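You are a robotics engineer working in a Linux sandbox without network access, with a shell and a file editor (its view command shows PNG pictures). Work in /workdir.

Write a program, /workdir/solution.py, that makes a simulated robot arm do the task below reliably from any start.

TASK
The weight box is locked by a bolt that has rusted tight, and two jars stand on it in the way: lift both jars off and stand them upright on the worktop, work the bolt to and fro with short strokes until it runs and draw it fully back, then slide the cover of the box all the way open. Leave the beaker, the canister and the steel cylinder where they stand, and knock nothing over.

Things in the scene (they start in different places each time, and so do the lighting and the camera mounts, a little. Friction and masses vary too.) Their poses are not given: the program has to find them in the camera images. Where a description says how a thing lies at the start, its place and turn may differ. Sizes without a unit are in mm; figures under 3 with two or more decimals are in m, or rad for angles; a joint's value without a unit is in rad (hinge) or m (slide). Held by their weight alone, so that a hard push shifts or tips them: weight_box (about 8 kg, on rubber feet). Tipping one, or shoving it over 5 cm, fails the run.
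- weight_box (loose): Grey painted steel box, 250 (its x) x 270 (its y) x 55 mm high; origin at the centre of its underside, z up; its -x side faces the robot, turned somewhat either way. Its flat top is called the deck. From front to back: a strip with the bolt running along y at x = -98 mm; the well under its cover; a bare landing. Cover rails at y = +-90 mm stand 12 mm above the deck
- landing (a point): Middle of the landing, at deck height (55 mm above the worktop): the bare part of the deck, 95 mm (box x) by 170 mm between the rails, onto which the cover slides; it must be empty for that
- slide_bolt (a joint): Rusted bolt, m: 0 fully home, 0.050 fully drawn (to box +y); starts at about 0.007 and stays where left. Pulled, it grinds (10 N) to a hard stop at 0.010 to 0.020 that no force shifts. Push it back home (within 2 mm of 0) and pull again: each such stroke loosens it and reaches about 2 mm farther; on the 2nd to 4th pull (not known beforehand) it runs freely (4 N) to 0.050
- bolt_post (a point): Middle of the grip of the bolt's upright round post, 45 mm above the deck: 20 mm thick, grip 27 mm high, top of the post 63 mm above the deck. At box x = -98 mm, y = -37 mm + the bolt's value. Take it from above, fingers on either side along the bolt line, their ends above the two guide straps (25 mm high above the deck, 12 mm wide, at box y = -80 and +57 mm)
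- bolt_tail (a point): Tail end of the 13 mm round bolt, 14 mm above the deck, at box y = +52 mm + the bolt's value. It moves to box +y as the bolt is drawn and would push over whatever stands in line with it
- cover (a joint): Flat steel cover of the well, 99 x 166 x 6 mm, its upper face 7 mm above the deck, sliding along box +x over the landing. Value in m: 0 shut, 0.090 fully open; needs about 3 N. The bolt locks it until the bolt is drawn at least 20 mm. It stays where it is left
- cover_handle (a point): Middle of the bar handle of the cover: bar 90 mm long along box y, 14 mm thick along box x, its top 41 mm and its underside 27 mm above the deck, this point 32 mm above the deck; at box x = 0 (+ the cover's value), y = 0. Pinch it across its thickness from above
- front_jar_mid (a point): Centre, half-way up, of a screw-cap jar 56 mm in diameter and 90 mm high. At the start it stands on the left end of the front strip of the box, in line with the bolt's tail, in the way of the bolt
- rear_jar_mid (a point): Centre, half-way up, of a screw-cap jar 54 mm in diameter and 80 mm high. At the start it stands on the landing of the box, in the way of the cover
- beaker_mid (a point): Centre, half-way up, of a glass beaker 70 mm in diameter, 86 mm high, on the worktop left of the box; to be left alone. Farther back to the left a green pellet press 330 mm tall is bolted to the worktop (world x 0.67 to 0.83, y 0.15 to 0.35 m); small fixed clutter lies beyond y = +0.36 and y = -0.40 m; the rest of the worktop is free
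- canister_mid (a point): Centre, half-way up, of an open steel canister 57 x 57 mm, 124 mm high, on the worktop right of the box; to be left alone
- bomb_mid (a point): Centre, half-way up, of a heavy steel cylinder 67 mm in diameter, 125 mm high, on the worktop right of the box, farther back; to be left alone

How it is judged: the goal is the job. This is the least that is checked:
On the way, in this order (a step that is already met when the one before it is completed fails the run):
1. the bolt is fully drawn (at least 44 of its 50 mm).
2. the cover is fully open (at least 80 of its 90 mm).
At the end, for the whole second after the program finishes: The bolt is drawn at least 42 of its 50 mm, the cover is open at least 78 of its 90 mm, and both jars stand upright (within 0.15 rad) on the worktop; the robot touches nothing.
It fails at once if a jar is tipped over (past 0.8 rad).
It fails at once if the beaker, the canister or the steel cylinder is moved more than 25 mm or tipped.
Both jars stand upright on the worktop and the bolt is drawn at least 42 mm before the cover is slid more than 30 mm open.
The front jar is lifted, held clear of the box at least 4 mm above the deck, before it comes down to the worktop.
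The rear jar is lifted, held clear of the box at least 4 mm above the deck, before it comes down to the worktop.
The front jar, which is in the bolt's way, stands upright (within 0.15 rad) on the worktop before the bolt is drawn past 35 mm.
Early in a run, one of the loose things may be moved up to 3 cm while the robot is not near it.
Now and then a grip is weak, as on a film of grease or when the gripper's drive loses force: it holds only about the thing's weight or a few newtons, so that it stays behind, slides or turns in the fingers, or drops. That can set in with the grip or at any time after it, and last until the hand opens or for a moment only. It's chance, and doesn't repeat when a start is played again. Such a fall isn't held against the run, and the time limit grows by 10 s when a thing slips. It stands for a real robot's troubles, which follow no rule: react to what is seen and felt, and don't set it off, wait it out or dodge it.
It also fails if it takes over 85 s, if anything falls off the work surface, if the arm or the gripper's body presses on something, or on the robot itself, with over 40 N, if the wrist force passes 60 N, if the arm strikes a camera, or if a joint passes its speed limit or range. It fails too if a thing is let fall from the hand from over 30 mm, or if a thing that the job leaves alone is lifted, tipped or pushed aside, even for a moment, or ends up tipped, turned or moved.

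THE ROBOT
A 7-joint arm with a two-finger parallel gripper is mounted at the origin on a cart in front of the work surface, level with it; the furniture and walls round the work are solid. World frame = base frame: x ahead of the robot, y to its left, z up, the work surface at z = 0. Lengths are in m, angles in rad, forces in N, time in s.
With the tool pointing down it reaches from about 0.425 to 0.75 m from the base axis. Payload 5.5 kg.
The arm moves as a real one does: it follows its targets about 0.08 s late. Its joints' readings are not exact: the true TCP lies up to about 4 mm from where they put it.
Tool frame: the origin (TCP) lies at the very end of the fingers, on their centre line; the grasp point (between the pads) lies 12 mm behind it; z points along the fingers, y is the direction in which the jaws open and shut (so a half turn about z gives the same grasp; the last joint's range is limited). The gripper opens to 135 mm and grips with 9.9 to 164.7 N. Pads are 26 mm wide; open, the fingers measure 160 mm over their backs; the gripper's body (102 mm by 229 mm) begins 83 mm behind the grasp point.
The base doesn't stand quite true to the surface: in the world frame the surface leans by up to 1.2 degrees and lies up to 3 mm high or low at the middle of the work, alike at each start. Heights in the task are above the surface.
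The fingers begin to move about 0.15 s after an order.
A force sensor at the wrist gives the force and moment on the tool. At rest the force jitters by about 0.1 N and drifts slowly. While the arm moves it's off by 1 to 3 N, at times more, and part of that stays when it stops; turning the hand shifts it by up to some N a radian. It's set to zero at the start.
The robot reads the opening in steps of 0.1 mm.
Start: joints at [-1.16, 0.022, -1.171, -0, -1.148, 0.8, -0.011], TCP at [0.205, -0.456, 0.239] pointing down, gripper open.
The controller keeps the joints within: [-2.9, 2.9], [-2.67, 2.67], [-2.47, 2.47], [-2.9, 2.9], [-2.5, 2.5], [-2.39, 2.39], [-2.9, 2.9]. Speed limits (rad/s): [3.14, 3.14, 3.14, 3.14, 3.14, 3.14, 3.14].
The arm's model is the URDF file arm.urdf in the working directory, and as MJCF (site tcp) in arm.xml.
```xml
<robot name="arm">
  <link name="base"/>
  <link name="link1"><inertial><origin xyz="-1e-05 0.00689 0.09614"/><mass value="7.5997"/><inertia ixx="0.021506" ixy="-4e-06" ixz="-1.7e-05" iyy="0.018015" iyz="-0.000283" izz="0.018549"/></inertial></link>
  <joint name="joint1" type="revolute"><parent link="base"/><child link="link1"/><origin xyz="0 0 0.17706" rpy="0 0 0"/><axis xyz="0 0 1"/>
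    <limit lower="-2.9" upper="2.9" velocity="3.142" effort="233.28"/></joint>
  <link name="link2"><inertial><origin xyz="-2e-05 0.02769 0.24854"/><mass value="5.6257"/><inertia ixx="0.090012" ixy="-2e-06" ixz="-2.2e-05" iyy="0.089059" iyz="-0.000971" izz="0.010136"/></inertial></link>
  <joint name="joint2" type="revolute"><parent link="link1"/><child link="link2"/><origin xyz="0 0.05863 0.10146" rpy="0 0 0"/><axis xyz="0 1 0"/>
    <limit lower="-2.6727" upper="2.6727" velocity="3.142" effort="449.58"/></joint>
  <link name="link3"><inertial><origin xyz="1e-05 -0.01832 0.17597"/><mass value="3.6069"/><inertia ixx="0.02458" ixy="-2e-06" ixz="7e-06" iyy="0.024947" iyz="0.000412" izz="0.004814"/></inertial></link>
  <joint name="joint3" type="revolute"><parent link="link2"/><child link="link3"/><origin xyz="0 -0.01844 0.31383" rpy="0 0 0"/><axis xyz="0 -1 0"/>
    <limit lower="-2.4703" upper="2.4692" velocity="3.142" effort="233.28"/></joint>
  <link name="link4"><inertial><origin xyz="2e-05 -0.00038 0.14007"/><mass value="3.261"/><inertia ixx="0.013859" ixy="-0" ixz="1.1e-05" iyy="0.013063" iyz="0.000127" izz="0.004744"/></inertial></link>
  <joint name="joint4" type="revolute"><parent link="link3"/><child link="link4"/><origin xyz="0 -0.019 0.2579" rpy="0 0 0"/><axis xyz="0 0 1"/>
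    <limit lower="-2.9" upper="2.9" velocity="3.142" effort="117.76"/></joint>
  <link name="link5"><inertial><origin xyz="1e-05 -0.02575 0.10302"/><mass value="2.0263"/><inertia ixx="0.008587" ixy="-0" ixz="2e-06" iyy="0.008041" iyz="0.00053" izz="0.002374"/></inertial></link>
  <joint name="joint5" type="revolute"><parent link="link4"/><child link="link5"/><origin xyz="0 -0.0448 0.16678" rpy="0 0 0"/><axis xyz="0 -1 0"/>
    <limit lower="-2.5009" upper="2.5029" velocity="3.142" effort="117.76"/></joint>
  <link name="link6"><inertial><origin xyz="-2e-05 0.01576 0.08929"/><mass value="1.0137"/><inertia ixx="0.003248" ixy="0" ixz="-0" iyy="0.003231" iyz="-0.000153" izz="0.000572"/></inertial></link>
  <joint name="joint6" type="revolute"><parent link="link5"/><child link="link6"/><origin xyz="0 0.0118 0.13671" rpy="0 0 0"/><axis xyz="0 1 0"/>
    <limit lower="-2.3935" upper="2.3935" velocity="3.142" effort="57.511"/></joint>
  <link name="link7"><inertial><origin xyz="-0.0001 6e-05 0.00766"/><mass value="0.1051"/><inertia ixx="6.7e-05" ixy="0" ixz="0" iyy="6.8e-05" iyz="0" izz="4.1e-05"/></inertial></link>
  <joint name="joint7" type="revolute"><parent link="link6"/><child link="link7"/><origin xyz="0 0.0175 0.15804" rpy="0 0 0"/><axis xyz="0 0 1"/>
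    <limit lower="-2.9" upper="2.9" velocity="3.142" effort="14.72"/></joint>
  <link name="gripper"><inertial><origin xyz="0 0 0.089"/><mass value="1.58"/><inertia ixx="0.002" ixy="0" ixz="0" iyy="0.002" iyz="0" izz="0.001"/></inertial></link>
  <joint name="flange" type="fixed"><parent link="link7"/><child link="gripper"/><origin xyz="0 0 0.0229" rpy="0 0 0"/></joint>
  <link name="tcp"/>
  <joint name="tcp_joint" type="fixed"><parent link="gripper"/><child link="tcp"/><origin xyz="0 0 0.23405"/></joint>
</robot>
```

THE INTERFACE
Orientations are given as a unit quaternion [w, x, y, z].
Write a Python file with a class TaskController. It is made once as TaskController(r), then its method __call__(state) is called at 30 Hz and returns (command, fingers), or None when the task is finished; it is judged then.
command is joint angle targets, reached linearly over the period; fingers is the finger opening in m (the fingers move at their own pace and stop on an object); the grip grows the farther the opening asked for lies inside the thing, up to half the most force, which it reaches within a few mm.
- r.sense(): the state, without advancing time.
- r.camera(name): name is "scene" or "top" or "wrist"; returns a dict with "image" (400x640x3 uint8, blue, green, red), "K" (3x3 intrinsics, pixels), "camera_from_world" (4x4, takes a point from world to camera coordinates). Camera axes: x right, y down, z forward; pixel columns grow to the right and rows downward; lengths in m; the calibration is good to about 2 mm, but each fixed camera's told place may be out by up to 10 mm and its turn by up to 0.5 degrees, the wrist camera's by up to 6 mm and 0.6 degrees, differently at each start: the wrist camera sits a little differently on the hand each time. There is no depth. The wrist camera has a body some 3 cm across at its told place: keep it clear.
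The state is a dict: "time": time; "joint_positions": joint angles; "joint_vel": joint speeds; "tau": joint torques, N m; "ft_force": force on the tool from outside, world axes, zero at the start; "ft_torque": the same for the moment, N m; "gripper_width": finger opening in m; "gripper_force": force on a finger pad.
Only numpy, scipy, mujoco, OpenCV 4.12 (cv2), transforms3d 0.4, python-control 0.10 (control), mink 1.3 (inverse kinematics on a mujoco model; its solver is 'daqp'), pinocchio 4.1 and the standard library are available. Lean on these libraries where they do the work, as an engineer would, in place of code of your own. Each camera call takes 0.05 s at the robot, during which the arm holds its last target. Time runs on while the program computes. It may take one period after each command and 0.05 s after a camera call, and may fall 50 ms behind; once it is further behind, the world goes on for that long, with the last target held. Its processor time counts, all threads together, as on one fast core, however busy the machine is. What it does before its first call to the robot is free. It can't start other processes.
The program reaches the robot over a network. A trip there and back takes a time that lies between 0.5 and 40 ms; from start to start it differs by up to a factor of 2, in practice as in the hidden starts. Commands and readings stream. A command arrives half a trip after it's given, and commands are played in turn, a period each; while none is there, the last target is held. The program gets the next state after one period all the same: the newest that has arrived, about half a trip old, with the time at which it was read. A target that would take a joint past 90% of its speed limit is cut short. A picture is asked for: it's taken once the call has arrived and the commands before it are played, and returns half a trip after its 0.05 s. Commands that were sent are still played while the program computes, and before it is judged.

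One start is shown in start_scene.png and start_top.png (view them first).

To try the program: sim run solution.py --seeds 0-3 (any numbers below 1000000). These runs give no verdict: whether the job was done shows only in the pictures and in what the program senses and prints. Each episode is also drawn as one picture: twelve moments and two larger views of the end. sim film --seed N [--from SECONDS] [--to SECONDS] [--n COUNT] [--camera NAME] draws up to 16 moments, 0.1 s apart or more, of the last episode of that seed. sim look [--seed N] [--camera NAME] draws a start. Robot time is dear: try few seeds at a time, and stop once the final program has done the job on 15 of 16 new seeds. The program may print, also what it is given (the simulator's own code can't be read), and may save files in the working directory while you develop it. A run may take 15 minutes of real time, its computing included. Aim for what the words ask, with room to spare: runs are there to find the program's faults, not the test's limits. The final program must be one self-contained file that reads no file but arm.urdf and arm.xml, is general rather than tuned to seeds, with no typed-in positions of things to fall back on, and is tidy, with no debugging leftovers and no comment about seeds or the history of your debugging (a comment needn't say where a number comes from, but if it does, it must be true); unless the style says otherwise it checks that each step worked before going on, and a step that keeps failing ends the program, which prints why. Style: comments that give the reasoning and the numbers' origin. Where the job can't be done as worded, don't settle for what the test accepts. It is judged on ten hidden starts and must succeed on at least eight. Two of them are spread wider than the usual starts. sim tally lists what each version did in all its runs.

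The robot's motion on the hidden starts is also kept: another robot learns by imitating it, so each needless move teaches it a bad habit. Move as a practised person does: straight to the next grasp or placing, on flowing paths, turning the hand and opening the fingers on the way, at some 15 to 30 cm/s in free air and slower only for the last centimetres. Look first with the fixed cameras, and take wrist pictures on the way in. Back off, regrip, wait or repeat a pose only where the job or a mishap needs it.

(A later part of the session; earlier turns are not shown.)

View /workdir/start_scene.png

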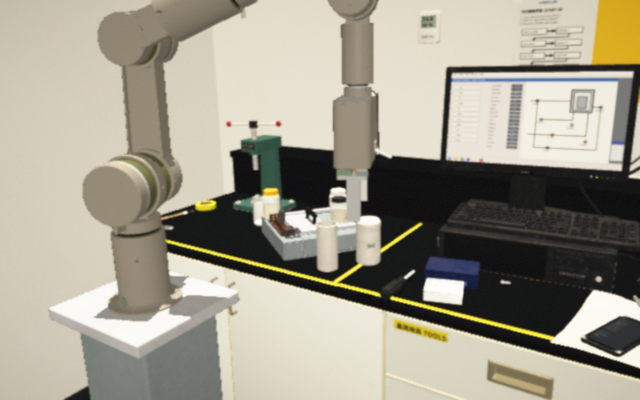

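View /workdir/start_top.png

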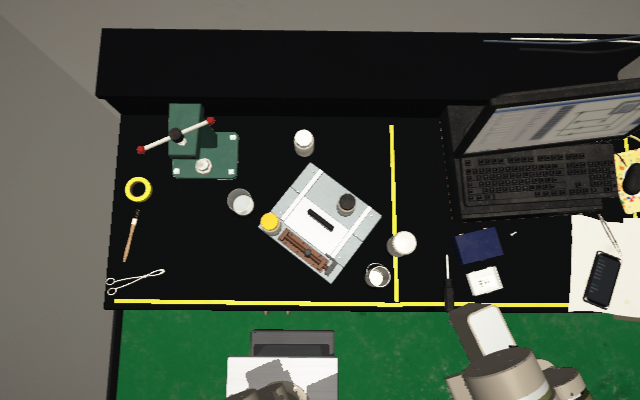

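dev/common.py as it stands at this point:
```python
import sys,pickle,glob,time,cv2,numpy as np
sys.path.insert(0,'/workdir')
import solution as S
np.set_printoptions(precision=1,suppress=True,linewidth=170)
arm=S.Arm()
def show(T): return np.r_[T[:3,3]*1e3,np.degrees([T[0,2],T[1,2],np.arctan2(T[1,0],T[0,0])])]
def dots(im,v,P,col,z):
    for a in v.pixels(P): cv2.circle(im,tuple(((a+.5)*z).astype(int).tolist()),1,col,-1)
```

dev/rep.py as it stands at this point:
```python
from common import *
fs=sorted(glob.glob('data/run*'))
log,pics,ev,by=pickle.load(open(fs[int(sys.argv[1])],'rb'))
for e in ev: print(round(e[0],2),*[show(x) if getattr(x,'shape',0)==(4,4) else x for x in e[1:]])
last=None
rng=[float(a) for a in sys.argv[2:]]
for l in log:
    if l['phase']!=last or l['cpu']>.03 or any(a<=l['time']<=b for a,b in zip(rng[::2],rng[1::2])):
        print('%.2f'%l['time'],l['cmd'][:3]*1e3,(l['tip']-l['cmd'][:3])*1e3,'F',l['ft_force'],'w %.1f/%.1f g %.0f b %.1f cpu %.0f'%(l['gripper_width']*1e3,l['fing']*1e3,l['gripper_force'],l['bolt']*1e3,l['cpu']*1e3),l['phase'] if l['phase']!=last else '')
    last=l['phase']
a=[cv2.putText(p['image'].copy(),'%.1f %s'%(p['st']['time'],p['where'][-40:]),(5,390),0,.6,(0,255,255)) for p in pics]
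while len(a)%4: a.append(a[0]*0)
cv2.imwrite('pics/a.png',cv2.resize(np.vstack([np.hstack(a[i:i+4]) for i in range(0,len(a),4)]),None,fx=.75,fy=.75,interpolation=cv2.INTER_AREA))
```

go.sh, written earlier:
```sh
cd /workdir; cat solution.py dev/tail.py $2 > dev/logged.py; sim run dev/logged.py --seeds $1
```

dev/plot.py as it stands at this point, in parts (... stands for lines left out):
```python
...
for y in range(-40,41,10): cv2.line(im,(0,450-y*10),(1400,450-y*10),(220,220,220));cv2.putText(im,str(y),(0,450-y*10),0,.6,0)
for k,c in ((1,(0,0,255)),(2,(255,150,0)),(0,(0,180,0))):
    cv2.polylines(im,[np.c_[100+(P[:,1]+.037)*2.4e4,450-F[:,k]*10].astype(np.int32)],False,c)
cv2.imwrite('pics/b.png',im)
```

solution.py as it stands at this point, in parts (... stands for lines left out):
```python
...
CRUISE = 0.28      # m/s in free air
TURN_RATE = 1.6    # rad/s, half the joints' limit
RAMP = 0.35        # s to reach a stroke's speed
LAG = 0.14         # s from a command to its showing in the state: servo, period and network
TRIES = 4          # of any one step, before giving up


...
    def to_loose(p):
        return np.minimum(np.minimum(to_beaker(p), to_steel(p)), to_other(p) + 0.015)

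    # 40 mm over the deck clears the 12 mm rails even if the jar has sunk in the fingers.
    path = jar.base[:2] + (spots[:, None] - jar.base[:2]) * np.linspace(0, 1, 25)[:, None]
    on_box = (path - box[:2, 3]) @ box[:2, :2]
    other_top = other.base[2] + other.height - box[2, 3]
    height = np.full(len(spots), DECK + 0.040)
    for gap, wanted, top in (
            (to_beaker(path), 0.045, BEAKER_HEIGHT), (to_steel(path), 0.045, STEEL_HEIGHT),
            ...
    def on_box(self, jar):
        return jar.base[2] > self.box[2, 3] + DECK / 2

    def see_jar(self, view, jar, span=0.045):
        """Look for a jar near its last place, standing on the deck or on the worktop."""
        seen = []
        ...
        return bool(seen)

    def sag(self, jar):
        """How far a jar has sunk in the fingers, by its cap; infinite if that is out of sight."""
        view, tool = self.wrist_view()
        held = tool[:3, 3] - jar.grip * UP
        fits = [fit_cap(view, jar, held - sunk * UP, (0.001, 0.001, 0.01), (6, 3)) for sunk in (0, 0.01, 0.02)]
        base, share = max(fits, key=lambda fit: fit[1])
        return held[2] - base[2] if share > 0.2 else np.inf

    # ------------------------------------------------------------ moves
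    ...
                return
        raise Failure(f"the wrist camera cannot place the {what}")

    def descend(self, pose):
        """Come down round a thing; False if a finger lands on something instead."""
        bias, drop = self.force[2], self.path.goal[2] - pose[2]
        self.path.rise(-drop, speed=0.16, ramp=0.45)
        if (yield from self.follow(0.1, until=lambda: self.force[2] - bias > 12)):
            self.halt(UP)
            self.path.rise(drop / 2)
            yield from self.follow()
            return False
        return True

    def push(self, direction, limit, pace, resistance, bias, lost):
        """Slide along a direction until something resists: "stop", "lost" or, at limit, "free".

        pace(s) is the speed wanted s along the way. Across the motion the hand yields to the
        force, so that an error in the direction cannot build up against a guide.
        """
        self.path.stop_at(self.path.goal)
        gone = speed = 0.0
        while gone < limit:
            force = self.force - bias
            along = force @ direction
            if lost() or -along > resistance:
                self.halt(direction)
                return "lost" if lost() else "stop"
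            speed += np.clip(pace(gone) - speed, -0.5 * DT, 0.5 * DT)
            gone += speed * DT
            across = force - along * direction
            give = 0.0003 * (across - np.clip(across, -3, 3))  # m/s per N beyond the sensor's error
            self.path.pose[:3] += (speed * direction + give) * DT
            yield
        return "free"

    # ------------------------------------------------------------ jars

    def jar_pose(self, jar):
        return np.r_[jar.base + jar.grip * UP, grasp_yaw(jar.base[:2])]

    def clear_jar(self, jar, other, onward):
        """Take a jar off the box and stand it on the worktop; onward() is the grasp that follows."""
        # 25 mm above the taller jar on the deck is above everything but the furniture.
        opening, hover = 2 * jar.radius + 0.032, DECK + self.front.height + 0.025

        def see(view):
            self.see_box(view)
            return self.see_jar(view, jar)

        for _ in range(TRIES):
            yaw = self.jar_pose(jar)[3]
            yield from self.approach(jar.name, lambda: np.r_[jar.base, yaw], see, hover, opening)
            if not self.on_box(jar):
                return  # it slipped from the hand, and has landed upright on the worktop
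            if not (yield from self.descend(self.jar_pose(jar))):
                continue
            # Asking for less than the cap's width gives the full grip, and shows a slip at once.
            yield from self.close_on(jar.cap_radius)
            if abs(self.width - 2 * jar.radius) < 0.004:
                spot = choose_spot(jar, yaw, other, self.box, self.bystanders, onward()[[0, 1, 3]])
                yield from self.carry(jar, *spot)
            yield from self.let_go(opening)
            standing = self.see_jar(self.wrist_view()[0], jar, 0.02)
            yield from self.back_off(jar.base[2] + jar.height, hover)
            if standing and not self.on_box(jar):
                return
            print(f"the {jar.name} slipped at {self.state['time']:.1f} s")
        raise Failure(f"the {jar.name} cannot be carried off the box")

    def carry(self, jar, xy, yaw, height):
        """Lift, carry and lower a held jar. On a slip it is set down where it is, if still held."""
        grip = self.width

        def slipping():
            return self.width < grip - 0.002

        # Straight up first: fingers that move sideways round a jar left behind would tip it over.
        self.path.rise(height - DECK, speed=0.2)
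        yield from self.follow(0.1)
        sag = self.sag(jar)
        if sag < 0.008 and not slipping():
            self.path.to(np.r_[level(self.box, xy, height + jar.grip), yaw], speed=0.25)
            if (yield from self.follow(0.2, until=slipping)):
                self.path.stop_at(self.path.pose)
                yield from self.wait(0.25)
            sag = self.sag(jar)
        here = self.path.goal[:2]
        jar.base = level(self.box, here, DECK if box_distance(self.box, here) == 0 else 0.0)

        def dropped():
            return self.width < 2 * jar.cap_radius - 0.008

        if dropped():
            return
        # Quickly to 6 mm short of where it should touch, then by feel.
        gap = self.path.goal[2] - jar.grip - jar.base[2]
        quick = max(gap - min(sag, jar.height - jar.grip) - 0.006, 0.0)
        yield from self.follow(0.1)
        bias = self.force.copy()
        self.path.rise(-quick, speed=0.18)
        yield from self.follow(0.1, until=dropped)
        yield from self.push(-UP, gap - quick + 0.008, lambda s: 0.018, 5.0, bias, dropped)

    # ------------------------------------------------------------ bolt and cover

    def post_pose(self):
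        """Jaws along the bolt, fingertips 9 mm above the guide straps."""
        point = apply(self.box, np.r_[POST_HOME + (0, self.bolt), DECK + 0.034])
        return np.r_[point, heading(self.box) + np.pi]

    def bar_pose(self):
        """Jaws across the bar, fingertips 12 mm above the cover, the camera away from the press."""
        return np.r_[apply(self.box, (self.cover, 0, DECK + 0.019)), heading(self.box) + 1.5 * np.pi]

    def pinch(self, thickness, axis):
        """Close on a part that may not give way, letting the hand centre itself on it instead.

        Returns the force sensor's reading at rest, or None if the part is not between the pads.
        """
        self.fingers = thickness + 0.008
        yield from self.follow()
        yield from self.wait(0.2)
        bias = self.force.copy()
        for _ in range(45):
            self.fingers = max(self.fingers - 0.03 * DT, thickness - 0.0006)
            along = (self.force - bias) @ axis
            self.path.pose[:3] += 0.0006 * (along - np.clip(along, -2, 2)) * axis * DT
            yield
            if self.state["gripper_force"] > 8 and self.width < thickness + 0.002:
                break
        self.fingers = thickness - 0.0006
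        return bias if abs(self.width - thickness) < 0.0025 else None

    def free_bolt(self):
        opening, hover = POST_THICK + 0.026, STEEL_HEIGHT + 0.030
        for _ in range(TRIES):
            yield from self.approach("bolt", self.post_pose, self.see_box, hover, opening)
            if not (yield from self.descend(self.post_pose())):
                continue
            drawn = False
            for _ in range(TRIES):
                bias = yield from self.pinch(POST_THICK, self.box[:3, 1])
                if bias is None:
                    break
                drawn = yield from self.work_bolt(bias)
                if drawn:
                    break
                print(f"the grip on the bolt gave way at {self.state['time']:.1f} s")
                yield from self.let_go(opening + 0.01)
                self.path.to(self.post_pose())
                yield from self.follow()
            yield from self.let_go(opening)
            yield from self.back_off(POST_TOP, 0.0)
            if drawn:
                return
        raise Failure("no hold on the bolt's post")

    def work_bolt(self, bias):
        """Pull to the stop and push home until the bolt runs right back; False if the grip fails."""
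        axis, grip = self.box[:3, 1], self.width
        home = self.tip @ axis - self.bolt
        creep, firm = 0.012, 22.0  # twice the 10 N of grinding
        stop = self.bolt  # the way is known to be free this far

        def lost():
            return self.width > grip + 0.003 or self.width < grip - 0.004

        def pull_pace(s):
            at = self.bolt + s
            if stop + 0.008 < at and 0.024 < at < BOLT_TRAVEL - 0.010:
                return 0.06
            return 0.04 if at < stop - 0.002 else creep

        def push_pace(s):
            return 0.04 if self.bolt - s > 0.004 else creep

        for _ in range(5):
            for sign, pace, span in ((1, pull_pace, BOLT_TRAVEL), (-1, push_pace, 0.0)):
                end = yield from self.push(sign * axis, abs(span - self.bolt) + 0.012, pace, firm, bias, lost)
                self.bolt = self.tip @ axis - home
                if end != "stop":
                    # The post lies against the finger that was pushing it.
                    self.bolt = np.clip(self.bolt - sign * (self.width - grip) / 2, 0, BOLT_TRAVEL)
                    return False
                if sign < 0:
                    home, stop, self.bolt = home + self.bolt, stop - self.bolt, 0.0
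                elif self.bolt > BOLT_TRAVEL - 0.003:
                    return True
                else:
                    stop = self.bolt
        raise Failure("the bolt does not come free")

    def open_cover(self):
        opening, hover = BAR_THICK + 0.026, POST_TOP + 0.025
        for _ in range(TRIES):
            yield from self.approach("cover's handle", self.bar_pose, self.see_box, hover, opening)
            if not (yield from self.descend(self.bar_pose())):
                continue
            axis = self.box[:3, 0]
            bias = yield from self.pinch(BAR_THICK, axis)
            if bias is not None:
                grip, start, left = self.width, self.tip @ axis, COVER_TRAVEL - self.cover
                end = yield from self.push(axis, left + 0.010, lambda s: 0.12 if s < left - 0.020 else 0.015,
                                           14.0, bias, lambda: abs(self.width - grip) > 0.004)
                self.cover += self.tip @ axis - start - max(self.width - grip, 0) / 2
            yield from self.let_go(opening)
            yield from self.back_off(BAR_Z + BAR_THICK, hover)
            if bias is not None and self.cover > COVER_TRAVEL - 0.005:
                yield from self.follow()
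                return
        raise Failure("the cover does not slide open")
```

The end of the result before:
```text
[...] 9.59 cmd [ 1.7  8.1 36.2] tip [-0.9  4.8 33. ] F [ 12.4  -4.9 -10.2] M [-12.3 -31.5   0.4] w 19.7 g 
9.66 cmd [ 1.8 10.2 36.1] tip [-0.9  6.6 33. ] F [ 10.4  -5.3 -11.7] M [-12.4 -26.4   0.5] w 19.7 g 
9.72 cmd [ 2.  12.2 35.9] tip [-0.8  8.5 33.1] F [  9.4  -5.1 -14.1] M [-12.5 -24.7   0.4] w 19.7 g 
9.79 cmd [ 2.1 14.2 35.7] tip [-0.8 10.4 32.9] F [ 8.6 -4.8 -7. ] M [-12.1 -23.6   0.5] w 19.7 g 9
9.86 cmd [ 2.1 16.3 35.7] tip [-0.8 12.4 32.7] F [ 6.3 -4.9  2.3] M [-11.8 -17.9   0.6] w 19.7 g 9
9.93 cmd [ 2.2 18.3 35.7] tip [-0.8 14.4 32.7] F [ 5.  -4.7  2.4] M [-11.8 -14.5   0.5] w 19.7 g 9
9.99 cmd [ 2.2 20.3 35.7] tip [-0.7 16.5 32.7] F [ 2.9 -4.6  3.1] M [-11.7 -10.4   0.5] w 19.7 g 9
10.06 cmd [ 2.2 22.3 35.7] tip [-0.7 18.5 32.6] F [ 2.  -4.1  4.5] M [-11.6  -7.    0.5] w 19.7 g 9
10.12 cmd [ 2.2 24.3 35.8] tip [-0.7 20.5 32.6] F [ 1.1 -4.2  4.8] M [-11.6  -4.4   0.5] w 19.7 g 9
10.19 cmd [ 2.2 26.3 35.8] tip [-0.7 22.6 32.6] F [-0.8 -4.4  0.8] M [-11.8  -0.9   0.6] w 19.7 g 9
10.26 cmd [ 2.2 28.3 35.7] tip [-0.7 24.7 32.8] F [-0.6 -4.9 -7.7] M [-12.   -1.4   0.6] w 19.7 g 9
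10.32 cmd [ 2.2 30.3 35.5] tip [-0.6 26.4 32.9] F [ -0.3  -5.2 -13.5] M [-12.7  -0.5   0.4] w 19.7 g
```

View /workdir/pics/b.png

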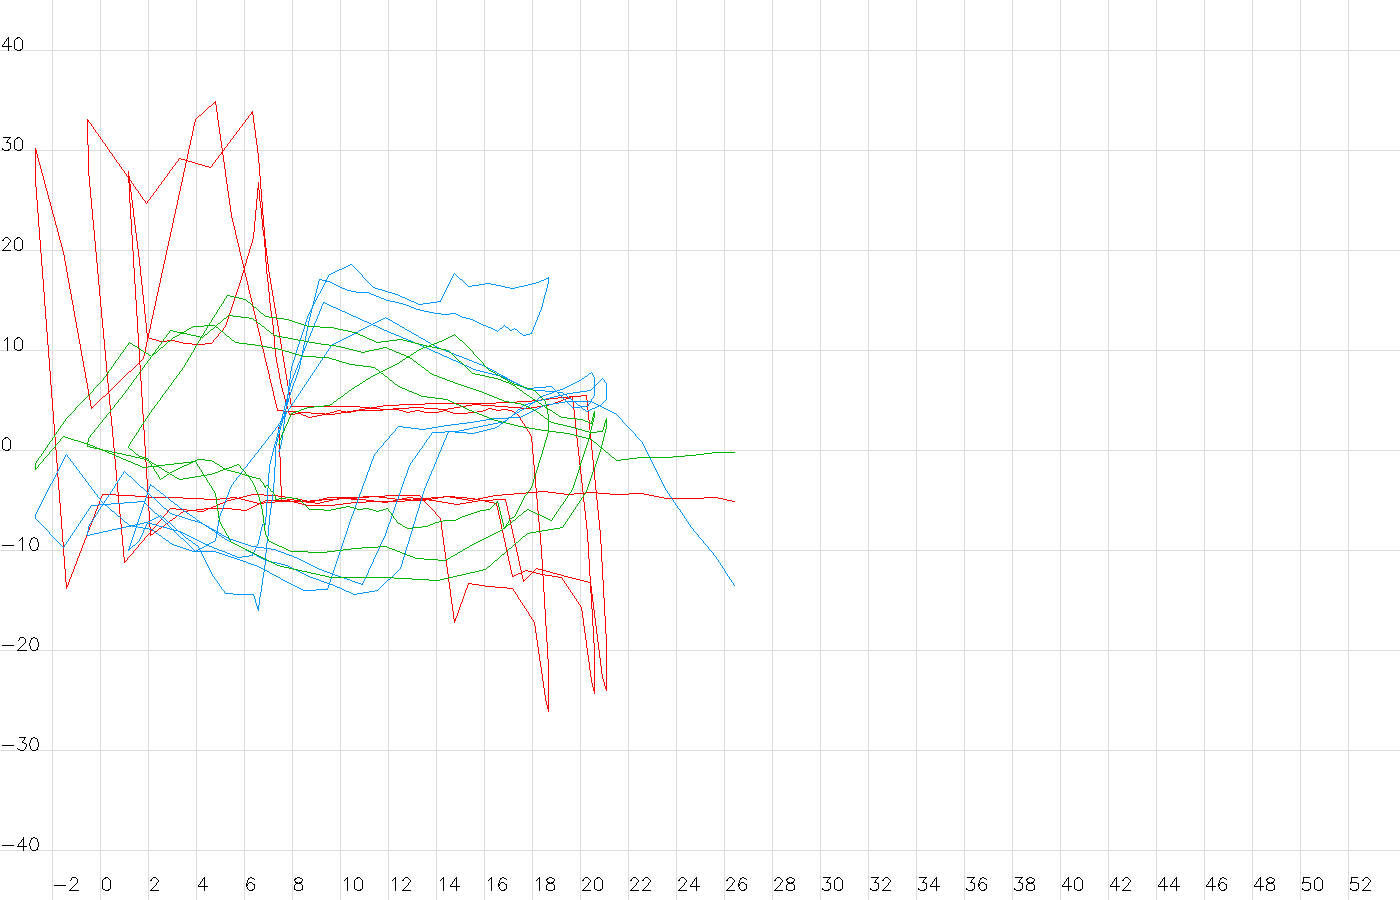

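```bash
cd /workdir; python - <<'E'
s=open('solution.py').read()
def between(a,b,new):
    global s
    i=s.index(a);j=s.index(b,i) if b else len(s);s=s[:i]+new+s[j:]
s=s.replace("LAG = 0.14         # s from a command to its showing in the state: servo, period and network\n","")
s=s.replace('''    # 40 mm over the deck clears the 12 mm rails even if the jar has sunk in the fingers.
''','''    # 50 mm over the deck, a jar that has sunk in the fingers still clears the 12 mm rails, and
    # one that drops is free of the fingers by the time it lands.
''').replace("np.full(len(spots), DECK + 0.040)","np.full(len(spots), DECK + 0.050)")
s=s.replace('''by its cap; infinite if that is out of sight."""''','''by its cap; NaN if that is not made out."""''').replace("if share > 0.2 else np.inf","if share > 0.2 else np.nan")
s=s.replace("def see_jar(self, view, jar, span=0.045):","def see_jar(self, view, jar, span):")
between("    def descend(self","    # ------------------------------------------------------------ jars",'''    def descend(self, pose):
        """Come down round a thing; False if a finger lands on something instead."""
        bias, above = self.force[2], self.path.goal
        self.path.to(pose, speed=0.16, ramp=0.45)
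        if (yield from self.follow(0.1, until=lambda: self.force[2] - bias > 12)):
            self.halt(UP)
            self.path.to(above)
            yield from self.follow()
            return False
        return True

    def slide(self, direction, limit, pace, until, bias):
        """Move along a direction by feel; True if until(resistance) ends it before the limit.

        pace(s) is the speed wanted once the command has gone s. Across the motion the hand yields
        to the force, so that neither an error in the direction nor the friction in the arm's
        joints builds up a load against a guide.
        """
        self.path.stop_at(self.path.goal)
        gone = speed = 0.0
        while gone < limit:
            force = self.force - bias
            along = force @ direction
            if until(-along) or np.linalg.norm(force) > MOST_FORCE:
                self.halt(direction)
                return True
            speed += np.clip(pace(gone) - speed, -0.5 * DT, 0.5 * DT)  # at most 0.5 m/s^2
            gone += speed * DT
            across = force - along * direction
            give = 0.0003 * (across - np.clip(across, -3, 3))  # m/s per N beyond the sensor's error
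            self.path.pose[:3] += (speed * direction + give) * DT
            yield
        return False

''')
s=s.replace("TRIES = 4 ","CREEP = 0.015      # m/s into a contact: the arm gives about 5 N/mm and stops some 0.1 s late\nMOST_FORCE = 42.0  # N in any move by feel, well short of the wrist's 60\nTRIES = 4 ")
between("    def clear_jar(",None,'''    def clear_jar(self, jar, other, onward):
        """Take a jar off the box and stand it on the worktop; onward() is the grasp that follows."""
        # 25 mm above the taller jar on the deck is above everything but the furniture.
        opening, hover = 2 * jar.radius + 0.032, DECK + self.front.height + 0.025
        yaw, between_fingers = self.jar_pose(jar)[3], False

        def grasp():
            return np.r_[jar.base + jar.grip * UP, yaw]

        def see(view):
            self.see_box(view)
            return self.see_jar(view, jar, 0.06)

        for _ in range(TRIES):
            if not between_fingers:
                yield from self.approach(jar.name, grasp, see, hover, opening)
                if not self.on_box(jar):
                    return  # it fell from the hand, and has landed upright on the worktop
            between_fingers = False
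            if not (yield from self.descend(grasp())):
                continue
            # Asking for less than the cap's width gives the full grip, and shows a slip at once.
            yield from self.close_on(jar.cap_radius)
            if abs(self.width - 2 * jar.radius) < 0.005:
                spot = choose_spot(jar, yaw, other, self.box, self.bystanders, onward()[[0, 1, 3]])
                yield from self.carry(jar, *spot)
            yield from self.let_go(opening)
            standing = self.see_jar(self.wrist_view()[0], jar, 0.02)
            if standing and not self.on_box(jar):
                yield from self.back_off(jar.base[2] + jar.height, hover)
                return
            print(f"the {jar.name} is not standing on the worktop at {self.state['time']:.1f} s")
            yaw = self.path.goal[3]
            between_fingers = standing and np.linalg.norm(jar.base[:2] - self.tip[:2]) < 0.008
            if not between_fingers:
                yield from self.back_off(jar.base[2] + jar.height, hover)
        raise Failure(f"the {jar.name} cannot be carried off the box")

    def carry(self, jar, xy, yaw, height):
        """Lift, carry and set down a held jar. One that slips as it is lifted is put back."""
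        grip = self.width

        def slipping():
            return self.width < grip - 0.002  # the pads have passed the jar's shoulder

        def dropped():
            return self.width < 2 * jar.cap_radius - 0.010

        # Straight up first: fingers that move sideways round a jar left behind would tip it over.
        self.path.rise(height - DECK, speed=0.2)
        yield from self.follow(0.1)
        sag = self.sag(jar)
        if not (sag > 0.010 or slipping()):
            self.path.to(np.r_[level(self.box, xy, height + jar.grip), yaw], speed=0.25)
            if (yield from self.follow(0.2, until=slipping)):
                # It hangs by its cap at best. The spot is still the one safe place for it.
                if box_distance(self.box, self.tip[:2]) < jar.radius:
                    self.path.rise(0.02, ramp=0.2)
                yield from self.follow(0.2, until=dropped)
            if dropped():
                jar.base = level(self.box, self.tip[:2], 0.0)
                self.path.stop_at(self.path.pose)
                return
            sag = self.sag(jar)
            jar.base = level(self.box, xy, 0.0)
        # Quickly to 6 mm short of where it should touch, then by feel.
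        if slipping() or np.isnan(sag):
            sag = jar.height - jar.grip
        gap = self.path.goal[2] - jar.grip - jar.base[2]
        quick = max(gap - max(sag, 0.0) - 0.006, 0.0)
        yield from self.follow(0.1)
        self.path.rise(-quick, speed=0.18)
        bias = self.force.copy()
        if not (yield from self.follow(0.1, until=dropped)):
            # 6 N is more than braking the hand shows at the wrist.
            yield from self.slide(-UP, gap - quick + 0.010, lambda s: CREEP, lambda f: f > 6 or dropped(), bias)
        self.path.stop_at(self.path.pose)

    # ------------------------------------------------------------ bolt and cover

    def post_pose(self):
        """Jaws along the bolt, fingertips 9 mm above the guide straps."""
        point = apply(self.box, np.r_[POST_HOME + (0, self.bolt), DECK + 0.034])
        return np.r_[point, heading(self.box) + np.pi]

    def bar_pose(self):
        """Jaws across the bar, fingertips 12 mm above the cover, the camera away from the press."""
        return np.r_[apply(self.box, (self.cover, 0, DECK + 0.019)), heading(self.box) + 1.5 * np.pi]

    def drawn(self, tip=None):
        """The bolt's value, from the place of the fingers that hold its post."""
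        return apply(np.linalg.inv(self.box), self.tip if tip is None else tip)[1] - POST_HOME[1]

    def pinch(self, thickness, axis):
        """Close on a part that may not give way, letting the hand centre itself on it instead.

        The pads push the part with their faces, so a light grip (0.6 mm inside it, about 10 N) is
        enough; a firm one would hand the arm's joint friction on to the box as side loads.
        Returns the force sensor's reading at rest, or None if the part is not between the pads.
        """
        self.fingers = thickness + 0.006
        yield from self.follow()
        yield from self.wait(0.13)
        bias = self.force.copy()
        for _ in range(45):
            self.fingers = max(self.fingers - 0.04 * DT, thickness - 0.0006)
            along = (self.force - bias) @ axis
            self.path.pose[:3] += 0.0006 * (along - np.clip(along, -2, 2)) * axis * DT
            yield
            if self.state["gripper_force"] > 3 and self.width < thickness + 0.0005:
                return bias
        return None

    def free_bolt(self):
        opening, hover = POST_THICK + 0.026, STEEL_HEIGHT + 0.030
        for _ in range(TRIES):
            yield from self.approach("bolt", self.post_pose, self.see_box, hover, opening)
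            if not (yield from self.descend(self.post_pose())):
                continue
            done = False
            for _ in range(TRIES):
                bias = yield from self.pinch(POST_THICK, self.box[:3, 1])
                if bias is None:
                    break
                done = yield from self.work_bolt(bias)
                if done:
                    break
                print(f"the grip on the bolt gave way at {self.state['time']:.1f} s")
                yield from self.let_go(self.width + 0.016)
                self.path.to(self.post_pose())
                yield from self.follow()
            yield from self.let_go(opening)
            yield from self.back_off(POST_TOP, 0.0)
            if done:
                return
        raise Failure("no hold on the bolt's post")

    def grip_lost(self, thickness):
        """The part has forced the fingers apart, or has left them."""
        return self.width > thickness + 0.003 or self.state["gripper_force"] < 0.5

    def work_bolt(self, bias):
        """Pull to the stop and push home until the bolt runs right back; False if the grip fails."""
        for _ in range(7):  # it should run on the 4th pull at the latest
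            for sign, stroke in ((1, self.pull_bolt), (-1, self.push_bolt)):
                yield from stroke(bias)
                # If the fingers were forced apart, the post lies against the one that pushed it.
                self.bolt = self.drawn() - sign * max(self.width - POST_THICK, 0) / 2
                if self.grip_lost(POST_THICK):
                    return False
                if self.bolt > BOLT_TRAVEL - 0.003:
                    return True
        raise Failure("the bolt does not come free")

    def pull_bolt(self, bias):
        """Pull until the bolt has ground its way to the hard stop, or has run to its end.

        The grinding takes up the last 4 mm before the stop, and its start can catch like a stop.
        So resistance counts only after 2.5 mm of grinding, which is met at a speed that seldom
        lets it catch.
        """
        start = running = self.drawn()

        def pace(s):
            # No stop lies beyond 26 mm: 20 at first, 2 more for each stroke.
            if start + s > BOLT_TRAVEL - 0.002:
                return CREEP
            return 0.07 if self.drawn() > 0.029 else 0.03

        def stopped(resistance):
            nonlocal running
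            if resistance < 8:  # between running (4 N) and grinding (10 N)
                running = self.drawn()
            at_end = self.drawn() > BOLT_TRAVEL - 0.003 and resistance > 12
            at_stop = self.drawn() > running + 0.0025 and resistance > 18
            return at_end or at_stop or self.grip_lost(POST_THICK)

        yield from self.slide(self.box[:3, 1], BOLT_TRAVEL + 0.014 - start, pace, stopped, bias)

    def push_bolt(self, bias):
        """Push the bolt home, through the crust that it meets about 5 mm before.

        The crust takes some 30 N to break, enough to shift the box, so neither the force nor the
        hand's place proves that the bolt is home. A picture of the box does.
        """
        for attempt in range(TRIES):
            axis, start, speed = self.box[:3, 1], self.drawn(), 0.045 + 0.02 * attempt

            def home(resistance):
                return (self.drawn() < 0.002 and resistance > 16) or self.grip_lost(POST_THICK)

            yield from self.slide(-axis, start + 0.016, lambda s: speed if s < start - 0.001 else CREEP, home, bias)
            if self.grip_lost(POST_THICK):
                return
            yield
            view, tool = self.wrist_view()
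            if not self.see_box(view) or self.drawn(tool[:3, 3]) < 0.0045:
                return
            # Still at the crust: take a short run at it.
            yield from self.slide(axis, 0.010, lambda s: 0.04, lambda f: f > 18, bias)
            yield from self.wait(0.1)

    def open_cover(self):
        opening, hover = BAR_THICK + 0.026, POST_TOP + 0.025
        for _ in range(TRIES):
            yield from self.approach("cover's handle", self.bar_pose, self.see_box, hover, opening)
            if not (yield from self.descend(self.bar_pose())):
                continue
            axis = self.box[:3, 0]
            bias = yield from self.pinch(BAR_THICK, axis)
            if bias is not None:
                left = COVER_TRAVEL - self.cover
                # It needs 3 N, and the box begins to slide at about 20.
                yield from self.slide(axis, left + 0.014, lambda s: 0.12 if s < left - 0.012 else CREEP,
                                      lambda f: f > 14 or self.grip_lost(BAR_THICK), bias)
                self.cover = apply(np.linalg.inv(self.box), self.tip)[0] - max(self.width - BAR_THICK, 0) / 2
            yield from self.let_go(opening)
            yield from self.back_off(BAR_Z + BAR_THICK, hover)
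            if bias is not None and self.cover > COVER_TRAVEL - 0.005:
                yield from self.follow()
                return
        raise Failure("the cover does not slide open")
''')
open('solution.py','w').write(s)
E
cat > dev/plot.py <<'E'
from common import *
fs=sorted(glob.glob('data/run*'))[-int(sys.argv[1]):];ims=[]
for f in fs:
    log,pics,ev,by=pickle.load(open(f,'rb'))
    im=np.full((400,900,3),255,np.uint8);ims.append(im)
    L=[l for l in log if 'work_bolt' in l['phase']]
    if not L: continue
    B=[e for e in ev if e[1]=='box' and e[0]<L[0]['time']][-1][3];Bi=np.linalg.inv(B)
    P=np.array([S.apply(Bi,l['tip']) for l in L]);F=np.array([l['ft_force']@B[:3,:3] for l in L])
    for x in range(-8,56,4): cv2.line(im,(130+x*14,0),(130+x*14,400),(220,220,220));cv2.putText(im,str(x),(130+x*14,390),0,.5,0)
    for y in range(-40,41,10): cv2.line(im,(0,200-y*4),(900,200-y*4),(220,220,220));cv2.putText(im,str(y),(0,200-y*4),0,.5,0)
    for k,c in ((2,(255,190,90)),(1,(0,0,255))):
        cv2.polylines(im,[np.c_[130+(P[:,1]+.037)*1.4e4,200-F[:,k]*4].astype(np.int32)],False,c)
if len(ims)%2: ims.append(ims[0]*0)
cv2.imwrite('pics/b.png',np.vstack([np.hstack(ims[i:i+2]) for i in range(0,len(ims),2)]))
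E
bash dev/go.sh 1-2; python dev/rep.py -2 | cut -c1-170; python dev/plot.py 2
```

View /workdir/pics/b.png

```text
seed 1: ran (32.55 s)
  peaks (forces smoothed over 0.04 s; joint_speed as a share of its limit): {'wrist_N': 37.75, 'joint_speed': 0.49}
  printed:
    done at 31.2 s: bolt 51 mm, cover 90 mm
seed 2: ran (31.12 s)
  peaks (forces smoothed over 0.04 s; joint_speed as a share of its limit): {'wrist_N': 29.0, 'joint_speed': 0.51}
  printed:
    done at 29.8 s: bolt 50 mm, cover 90 mm
seed 1 drawn, picture: /workdir/pics/film_11_1.png
seed 2 drawn, picture: /workdir/pics/film_11_2.png
2 run
1.56 box True [ 538.3 -129.1   -6.     0.4    0.8   11.6]
2.16 box True [ 538.5 -130.5   -5.7    0.4    0.8   11.7]
2.16 jar True rear jar [ 627.7 -163.3   49.1]
3.52 spot [520.  95.] 175 0.10500000000000001
3.99 sag -1.0
5.29 sag 0.4
7.46 jar True rear jar [518.7  96.1  -8.6]
8.59 box True [ 539.5 -129.7   -5.4    0.5    0.8   11.6]
8.59 jar True front jar [420.  -47.1  49.4]
9.93 spot [580. 155.] 195 0.11399999999999999
10.43 sag 3.0
11.62 sag 1.9
13.12 jar True front jar [582.2 157.9  -9.7]
14.86 box True [ 538.9 -128.8   -5.5    0.5    0.8   11.8]
18.06 box True [ 538.1 -128.1   -6.2    0.5    0.8   11.7]
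19.93 box True [ 538.4 -131.5   -6.3    0.5    0.8   12.4]
21.13 box True [ 538.6 -135.1   -6.3    0.5    0.8   13.1]
22.33 box True [ 538.7 -136.4   -6.3    0.5    0.8   13.3]
24.27 box True [ 538.7 -136.3   -6.4    0.6    0.8   13.3]
27.53 box True [ 537.9 -136.5   -5.6    0.4    0.8   13.3]
0.00 [ 204.7 -455.8  237.9] [-0.1 -0.1  0. ] F [0. 0. 0.] w 135.2/86.0 g 0 b 7.0 cpu 149 clear_jar/approach/follow
1.56 [ 498.4 -242.3  190. ] [-29.7 -20.7   5.1] F [-0.1  0.7  0.1] w 86.0/86.0 g 0 b 7.0 cpu 30 
2.16 [ 618.1 -168.5  171.3] [-25.3 -17.4   4.7] F [ 1.7  1.4 -0.8] w 86.0/86.0 g 0 b 7.0 cpu 37 clear_jar/descend/follow
3.09 [ 627.7 -163.3   85.3] [ 1.9 -0.7  7.4] F [ 0.2  0.8 -1.8] w 86.0/22.6 g 0 b 7.0 cpu 0 clear_jar/close_on/wait
3.29 [ 627.7 -163.3   85.1] [ 0.7 -0.4  1.3] F [ 0.6  0.9 -0.1] w 83.6/22.6 g 0 b 7.0 cpu 1 clear_jar/close_on
3.52 [ 627.7 -163.3   85.2] [ 0.4 -0.2  0.5] F [0.1 0.5 2.9] w 51.8/22.6 g 82 b 7.0 cpu 22 clear_jar/carry/carry/follow
6.19 [520.   95.   33.3] [ 1.9  0.4 15.5] F [ 0.4  1.9 -2. ] w 52.3/22.6 g 18 b 7.0 cpu 0 clear_jar/carry/carry/slide
7.19 [520.   95.   20.2] [-0.5  0.   0. ] F [-1.3  1.4 19.6] w 51.9/86.0 g 83 b 7.0 cpu 1 clear_jar/let_go
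7.46 [520.   95.   20.4] [-0.6 -0.  -0.4] F [0.7 0.9 0. ] w 64.3/86.0 g 0 b 7.0 cpu 20 clear_jar/back_off/follow
7.86 [519.9  94.9  81.1] [ -3.5  -0.4 -43. ] F [-0.5  1.2 -2.2] w 86.0/88.0 g 0 b 7.0 cpu 1 clear_jar/approach/follow
8.59 [425.2 -40.5 170. ] [17.7 26.7 -2.2] F [-0.2  1.5 -0.6] w 87.9/88.0 g 0 b 7.0 cpu 49 clear_jar/descend/follow
9.49 [420.  -47.1  91.6] [1.2 0.2 6.7] F [ 0.3  1.2 -1.4] w 87.9/23.4 g 0 b 7.0 cpu 0 clear_jar/close_on/wait
9.69 [420.  -47.1  91.4] [0.5 0.3 0.9] F [0.9 1.6 0.3] w 85.7/23.4 g 0 b 7.0 cpu 0 clear_jar/close_on
9.93 [420.  -47.1  91.5] [ 0.2 -0.1  0.2] F [0.3 1.6 4.9] w 53.6/23.4 g 82 b 7.0 cpu 18 clear_jar/carry/carry/follow
12.59 [580.  155.   39.8] [ 3.   0.4 14.6] F [ 1.   1.8 -2.9] w 53.4/23.4 g 82 b 7.0 cpu 0 clear_jar/carry/carry/slide
12.86 [580.  155.   39.3] [ 1.4 -0.   0. ] F [1.1 1.7 7.9] w 53.4/88.0 g 82 b 7.0 cpu 1 clear_jar/let_go
13.12 [580.  155.   39.5] [ 1.6  0.3 -0.5] F [-0.4  1.  -0.8] w 65.9/88.0 g 0 b 7.0 cpu 18 clear_jar/back_off/follow
13.49 [580.  154.9  90.7] [ -6.1  -1.5 -41.3] F [-1.1  0.5 -2.5] w 87.9/46.0 g 0 b 7.0 cpu 0 free_bolt/approach/follow
14.86 [ 454.  -168.3  155.4] [ 9.7 32.4 -0.3] F [0.4 0.6 1.3] w 46.0/46.0 g 0 b 7.0 cpu 36 free_bolt/descend/follow
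15.69 [ 449.8 -177.    85. ] [0.9 0.2 7.4] F [ 0.2  1.3 -1.6] w 46.0/26.0 g 0 b 7.0 cpu 1 free_bolt/pinch/follow
15.79 [ 449.8 -177.    84.8] [0.5 0.1 2.5] F [ 0.3  1.3 -0.9] w 46.0/26.0 g 0 b 7.0 cpu 0 free_bolt/pinch/wait
15.93 [ 449.8 -177.    84.8] [0.3 0.  1. ] F [ 0.2  1.2 -0.1] w 39.1/24.7 g 0 b 7.0 cpu 0 free_bolt/pinch
16.32 [ 449.6 -176.3   84.8] [ 0.2 -0.6  0.2] F [-0.2  5.1  3.3] w 19.8/19.4 g 5 b 7.0 cpu 1 free_bolt/work_bolt/pull_bolt/slide
17.12 [ 447.6 -166.5   86.3] [-0.1  0.5 -3. ] F [  4.6 -26.7   0.6] w 19.7/19.4 g 14 b 18.2 cpu 0 free_bolt/work_bolt/push_bolt/slide
18.02 [ 452.7 -181.6   87.9] [-2.9 -0.7 -4.8] F [ 3.3 33.5  8.7] w 19.8/19.4 g 16 b 18.2 cpu 0 free_bolt/work_bolt/push_bolt
18.06 [ 452.7 -181.    88. ] [-2.8 -1.7 -4.8] F [ 3.2 33.5  8.5] w 19.8/19.4 g 16 b 0.4 cpu 21 free_bolt/work_bolt/pull_bolt/slide
19.00 [ 449.  -164.    86.1] [-2.4  0.  -2.9] F [ -2.8 -20.4  -9. ] w 19.7/19.4 g 12 b 19.3 cpu 0 free_bolt/work_bolt/push_bolt/slide
19.90 [ 452.8 -180.6   85.9] [-3.2 -0.7 -2.6] F [-1.5 29.8  1.9] w 19.8/19.4 g 15 b 19.3 cpu 0 free_bolt/work_bolt/push_bolt
19.93 [ 452.7 -180.    85.9] [-3.1 -1.7 -2.6] F [-1.6 29.7  2. ] w 19.8/19.4 g 15 b 19.3 cpu 34 free_bolt/work_bolt/push_bolt/slide
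20.30 [ 450.2 -169.8   85.6] [-1.6 -5.7 -2.2] F [-5.5 -4.8 -5.2] w 19.7/19.4 g 10 b 19.3 cpu 0 free_bolt/work_bolt/push_bolt/wait
20.40 [ 450.3 -170.3   85.6] [-2.4 -2.  -2.2] F [-4.8 -3.5 -5.8] w 19.7/19.4 g 10 b 19.3 cpu 0 free_bolt/work_bolt/push_bolt/slide
21.10 [ 453.5 -185.2   85.5] [-3.  -0.7 -2.1] F [-2.3 28.9  0.4] w 19.8/19.4 g 15 b 19.3 cpu 0 free_bolt/work_bolt/push_bolt
21.13 [ 453.4 -184.7   85.5] [-2.8 -1.7 -2.1] F [-2.6 29.2  0.4] w 19.8/19.4 g 15 b 19.3 cpu 20 free_bolt/work_bolt/push_bolt/slide
21.50 [ 450.7 -174.5   85.2] [-1.  -6.3 -1.6] F [-6.8 -5.  -5.7] w 19.7/19.4 g 10 b 19.3 cpu 0 free_bolt/work_bolt/push_bolt/wait
21.60 [ 450.7 -175.    85.1] [-1.8 -2.6 -1.7] F [-6.  -4.1 -6.3] w 19.7/19.4 g 10 b 19.3 cpu 0 free_bolt/work_bolt/push_bolt/slide
22.30 [ 454.6 -192.6   85.2] [-2.3 -0.6 -1.6] F [-4.5 19.6  1.1] w 19.7/19.4 g 13 b 19.3 cpu 0 free_bolt/work_bolt/push_bolt
22.33 [ 454.5 -192.1   85.2] [-2.2 -1.2 -1.6] F [-3.5 23.8  1.4] w 19.7/19.4 g 13 b 0.4 cpu 34 free_bolt/work_bolt/pull_bolt/slide
23.37 [ 448.7 -173.2   84.3] [-0.8  0.4 -0.8] F [ -4.7 -19.1  -7.1] w 19.7/19.4 g 11 b 21.3 cpu 0 free_bolt/work_bolt/push_bolt/slide
24.23 [ 453.1 -192.2   84.1] [-0.7 -0.2 -0.5] F [-5.7 16.9  1.2] w 19.7/19.4 g 13 b 21.3 cpu 0 free_bolt/work_bolt/push_bolt
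24.27 [ 453.  -191.7   84.1] [-0.6 -0.9 -0.5] F [-4.1 21.5  1.9] w 19.7/19.4 g 14 b 1.1 cpu 25 free_bolt/work_bolt/pull_bolt/slide
25.87 [ 440.5 -144.4   82.7] [0.9 0.2 0.1] F [ -4.1 -13.4  -6.3] w 19.7/46.0 g 11 b 50.8 cpu 0 free_bolt/let_go
26.13 [ 440.5 -144.4   82.9] [0.9 0.2 0. ] F [-0.   0.7 -0.4] w 32.1/46.0 g 0 b 50.8 cpu 0 free_bolt/back_off/follow
26.43 [ 440.5 -144.4  132.2] [  0.6   0.3 -33.3] F [ 0.3  0.8 -2.9] w 46.0/40.0 g 0 b 50.8 cpu 0 open_cover/approach/follow
27.53 [ 535.8 -135.6  143. ] [-10.8  -1.3   1.7] F [0.2 0.9 0.7] w 40.0/40.0 g 0 b 50.8 cpu 31 open_cover/descend/follow
28.40 [ 538.5 -135.4   68.6] [ 1.9 -0.5  7. ] F [-0.7  1.2 -1. ] w 40.0/20.0 g 0 b 50.8 cpu 0 open_cover/pinch/follow
28.50 [ 538.5 -135.4   68.4] [ 1.1 -0.1  2.2] F [-0.2  1.5 -0.2] w 40.0/20.0 g 0 b 50.8 cpu 0 open_cover/pinch/wait
28.63 [ 538.5 -135.4   68.4] [0.8 0.1 0.9] F [-0.8  1.6 -0.1] w 33.2/18.7 g 0 b 50.8 cpu 0 open_cover/pinch
29.03 [ 539.  -135.3   68.4] [-0.7 -0.4  0.1] F [-2.5 -1.2  2.1] w 13.9/13.4 g 18 b 50.8 cpu 1 open_cover/slide
30.40 [ 625.8 -115.4   72.8] [ 0.1 -0.5 -5. ] F [-14.   -7.1  13.4] w 13.9/40.0 g 20 b 50.8 cpu 3 open_cover/let_go
30.67 [ 625.8 -115.4   73. ] [-1.7 -0.1 -5.8] F [-1.3  0.8 -0.1] w 26.3/40.0 g 0 b 50.8 cpu 2 open_cover/back_off/follow
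30.93 [ 625.8 -115.4  112.2] [ -3.4   0.3 -34.4] F [-1.1  1.  -3.3] w 40.0/40.0 g 0 b 50.8 cpu 0 open_cover/follow
31.23 [ 625.8 -115.4  143. ] [-2.3  0.1 -6.9] F [-0.9  2.   2.2] w 40.0/40.0 g 0 b 50.8 cpu 0
```

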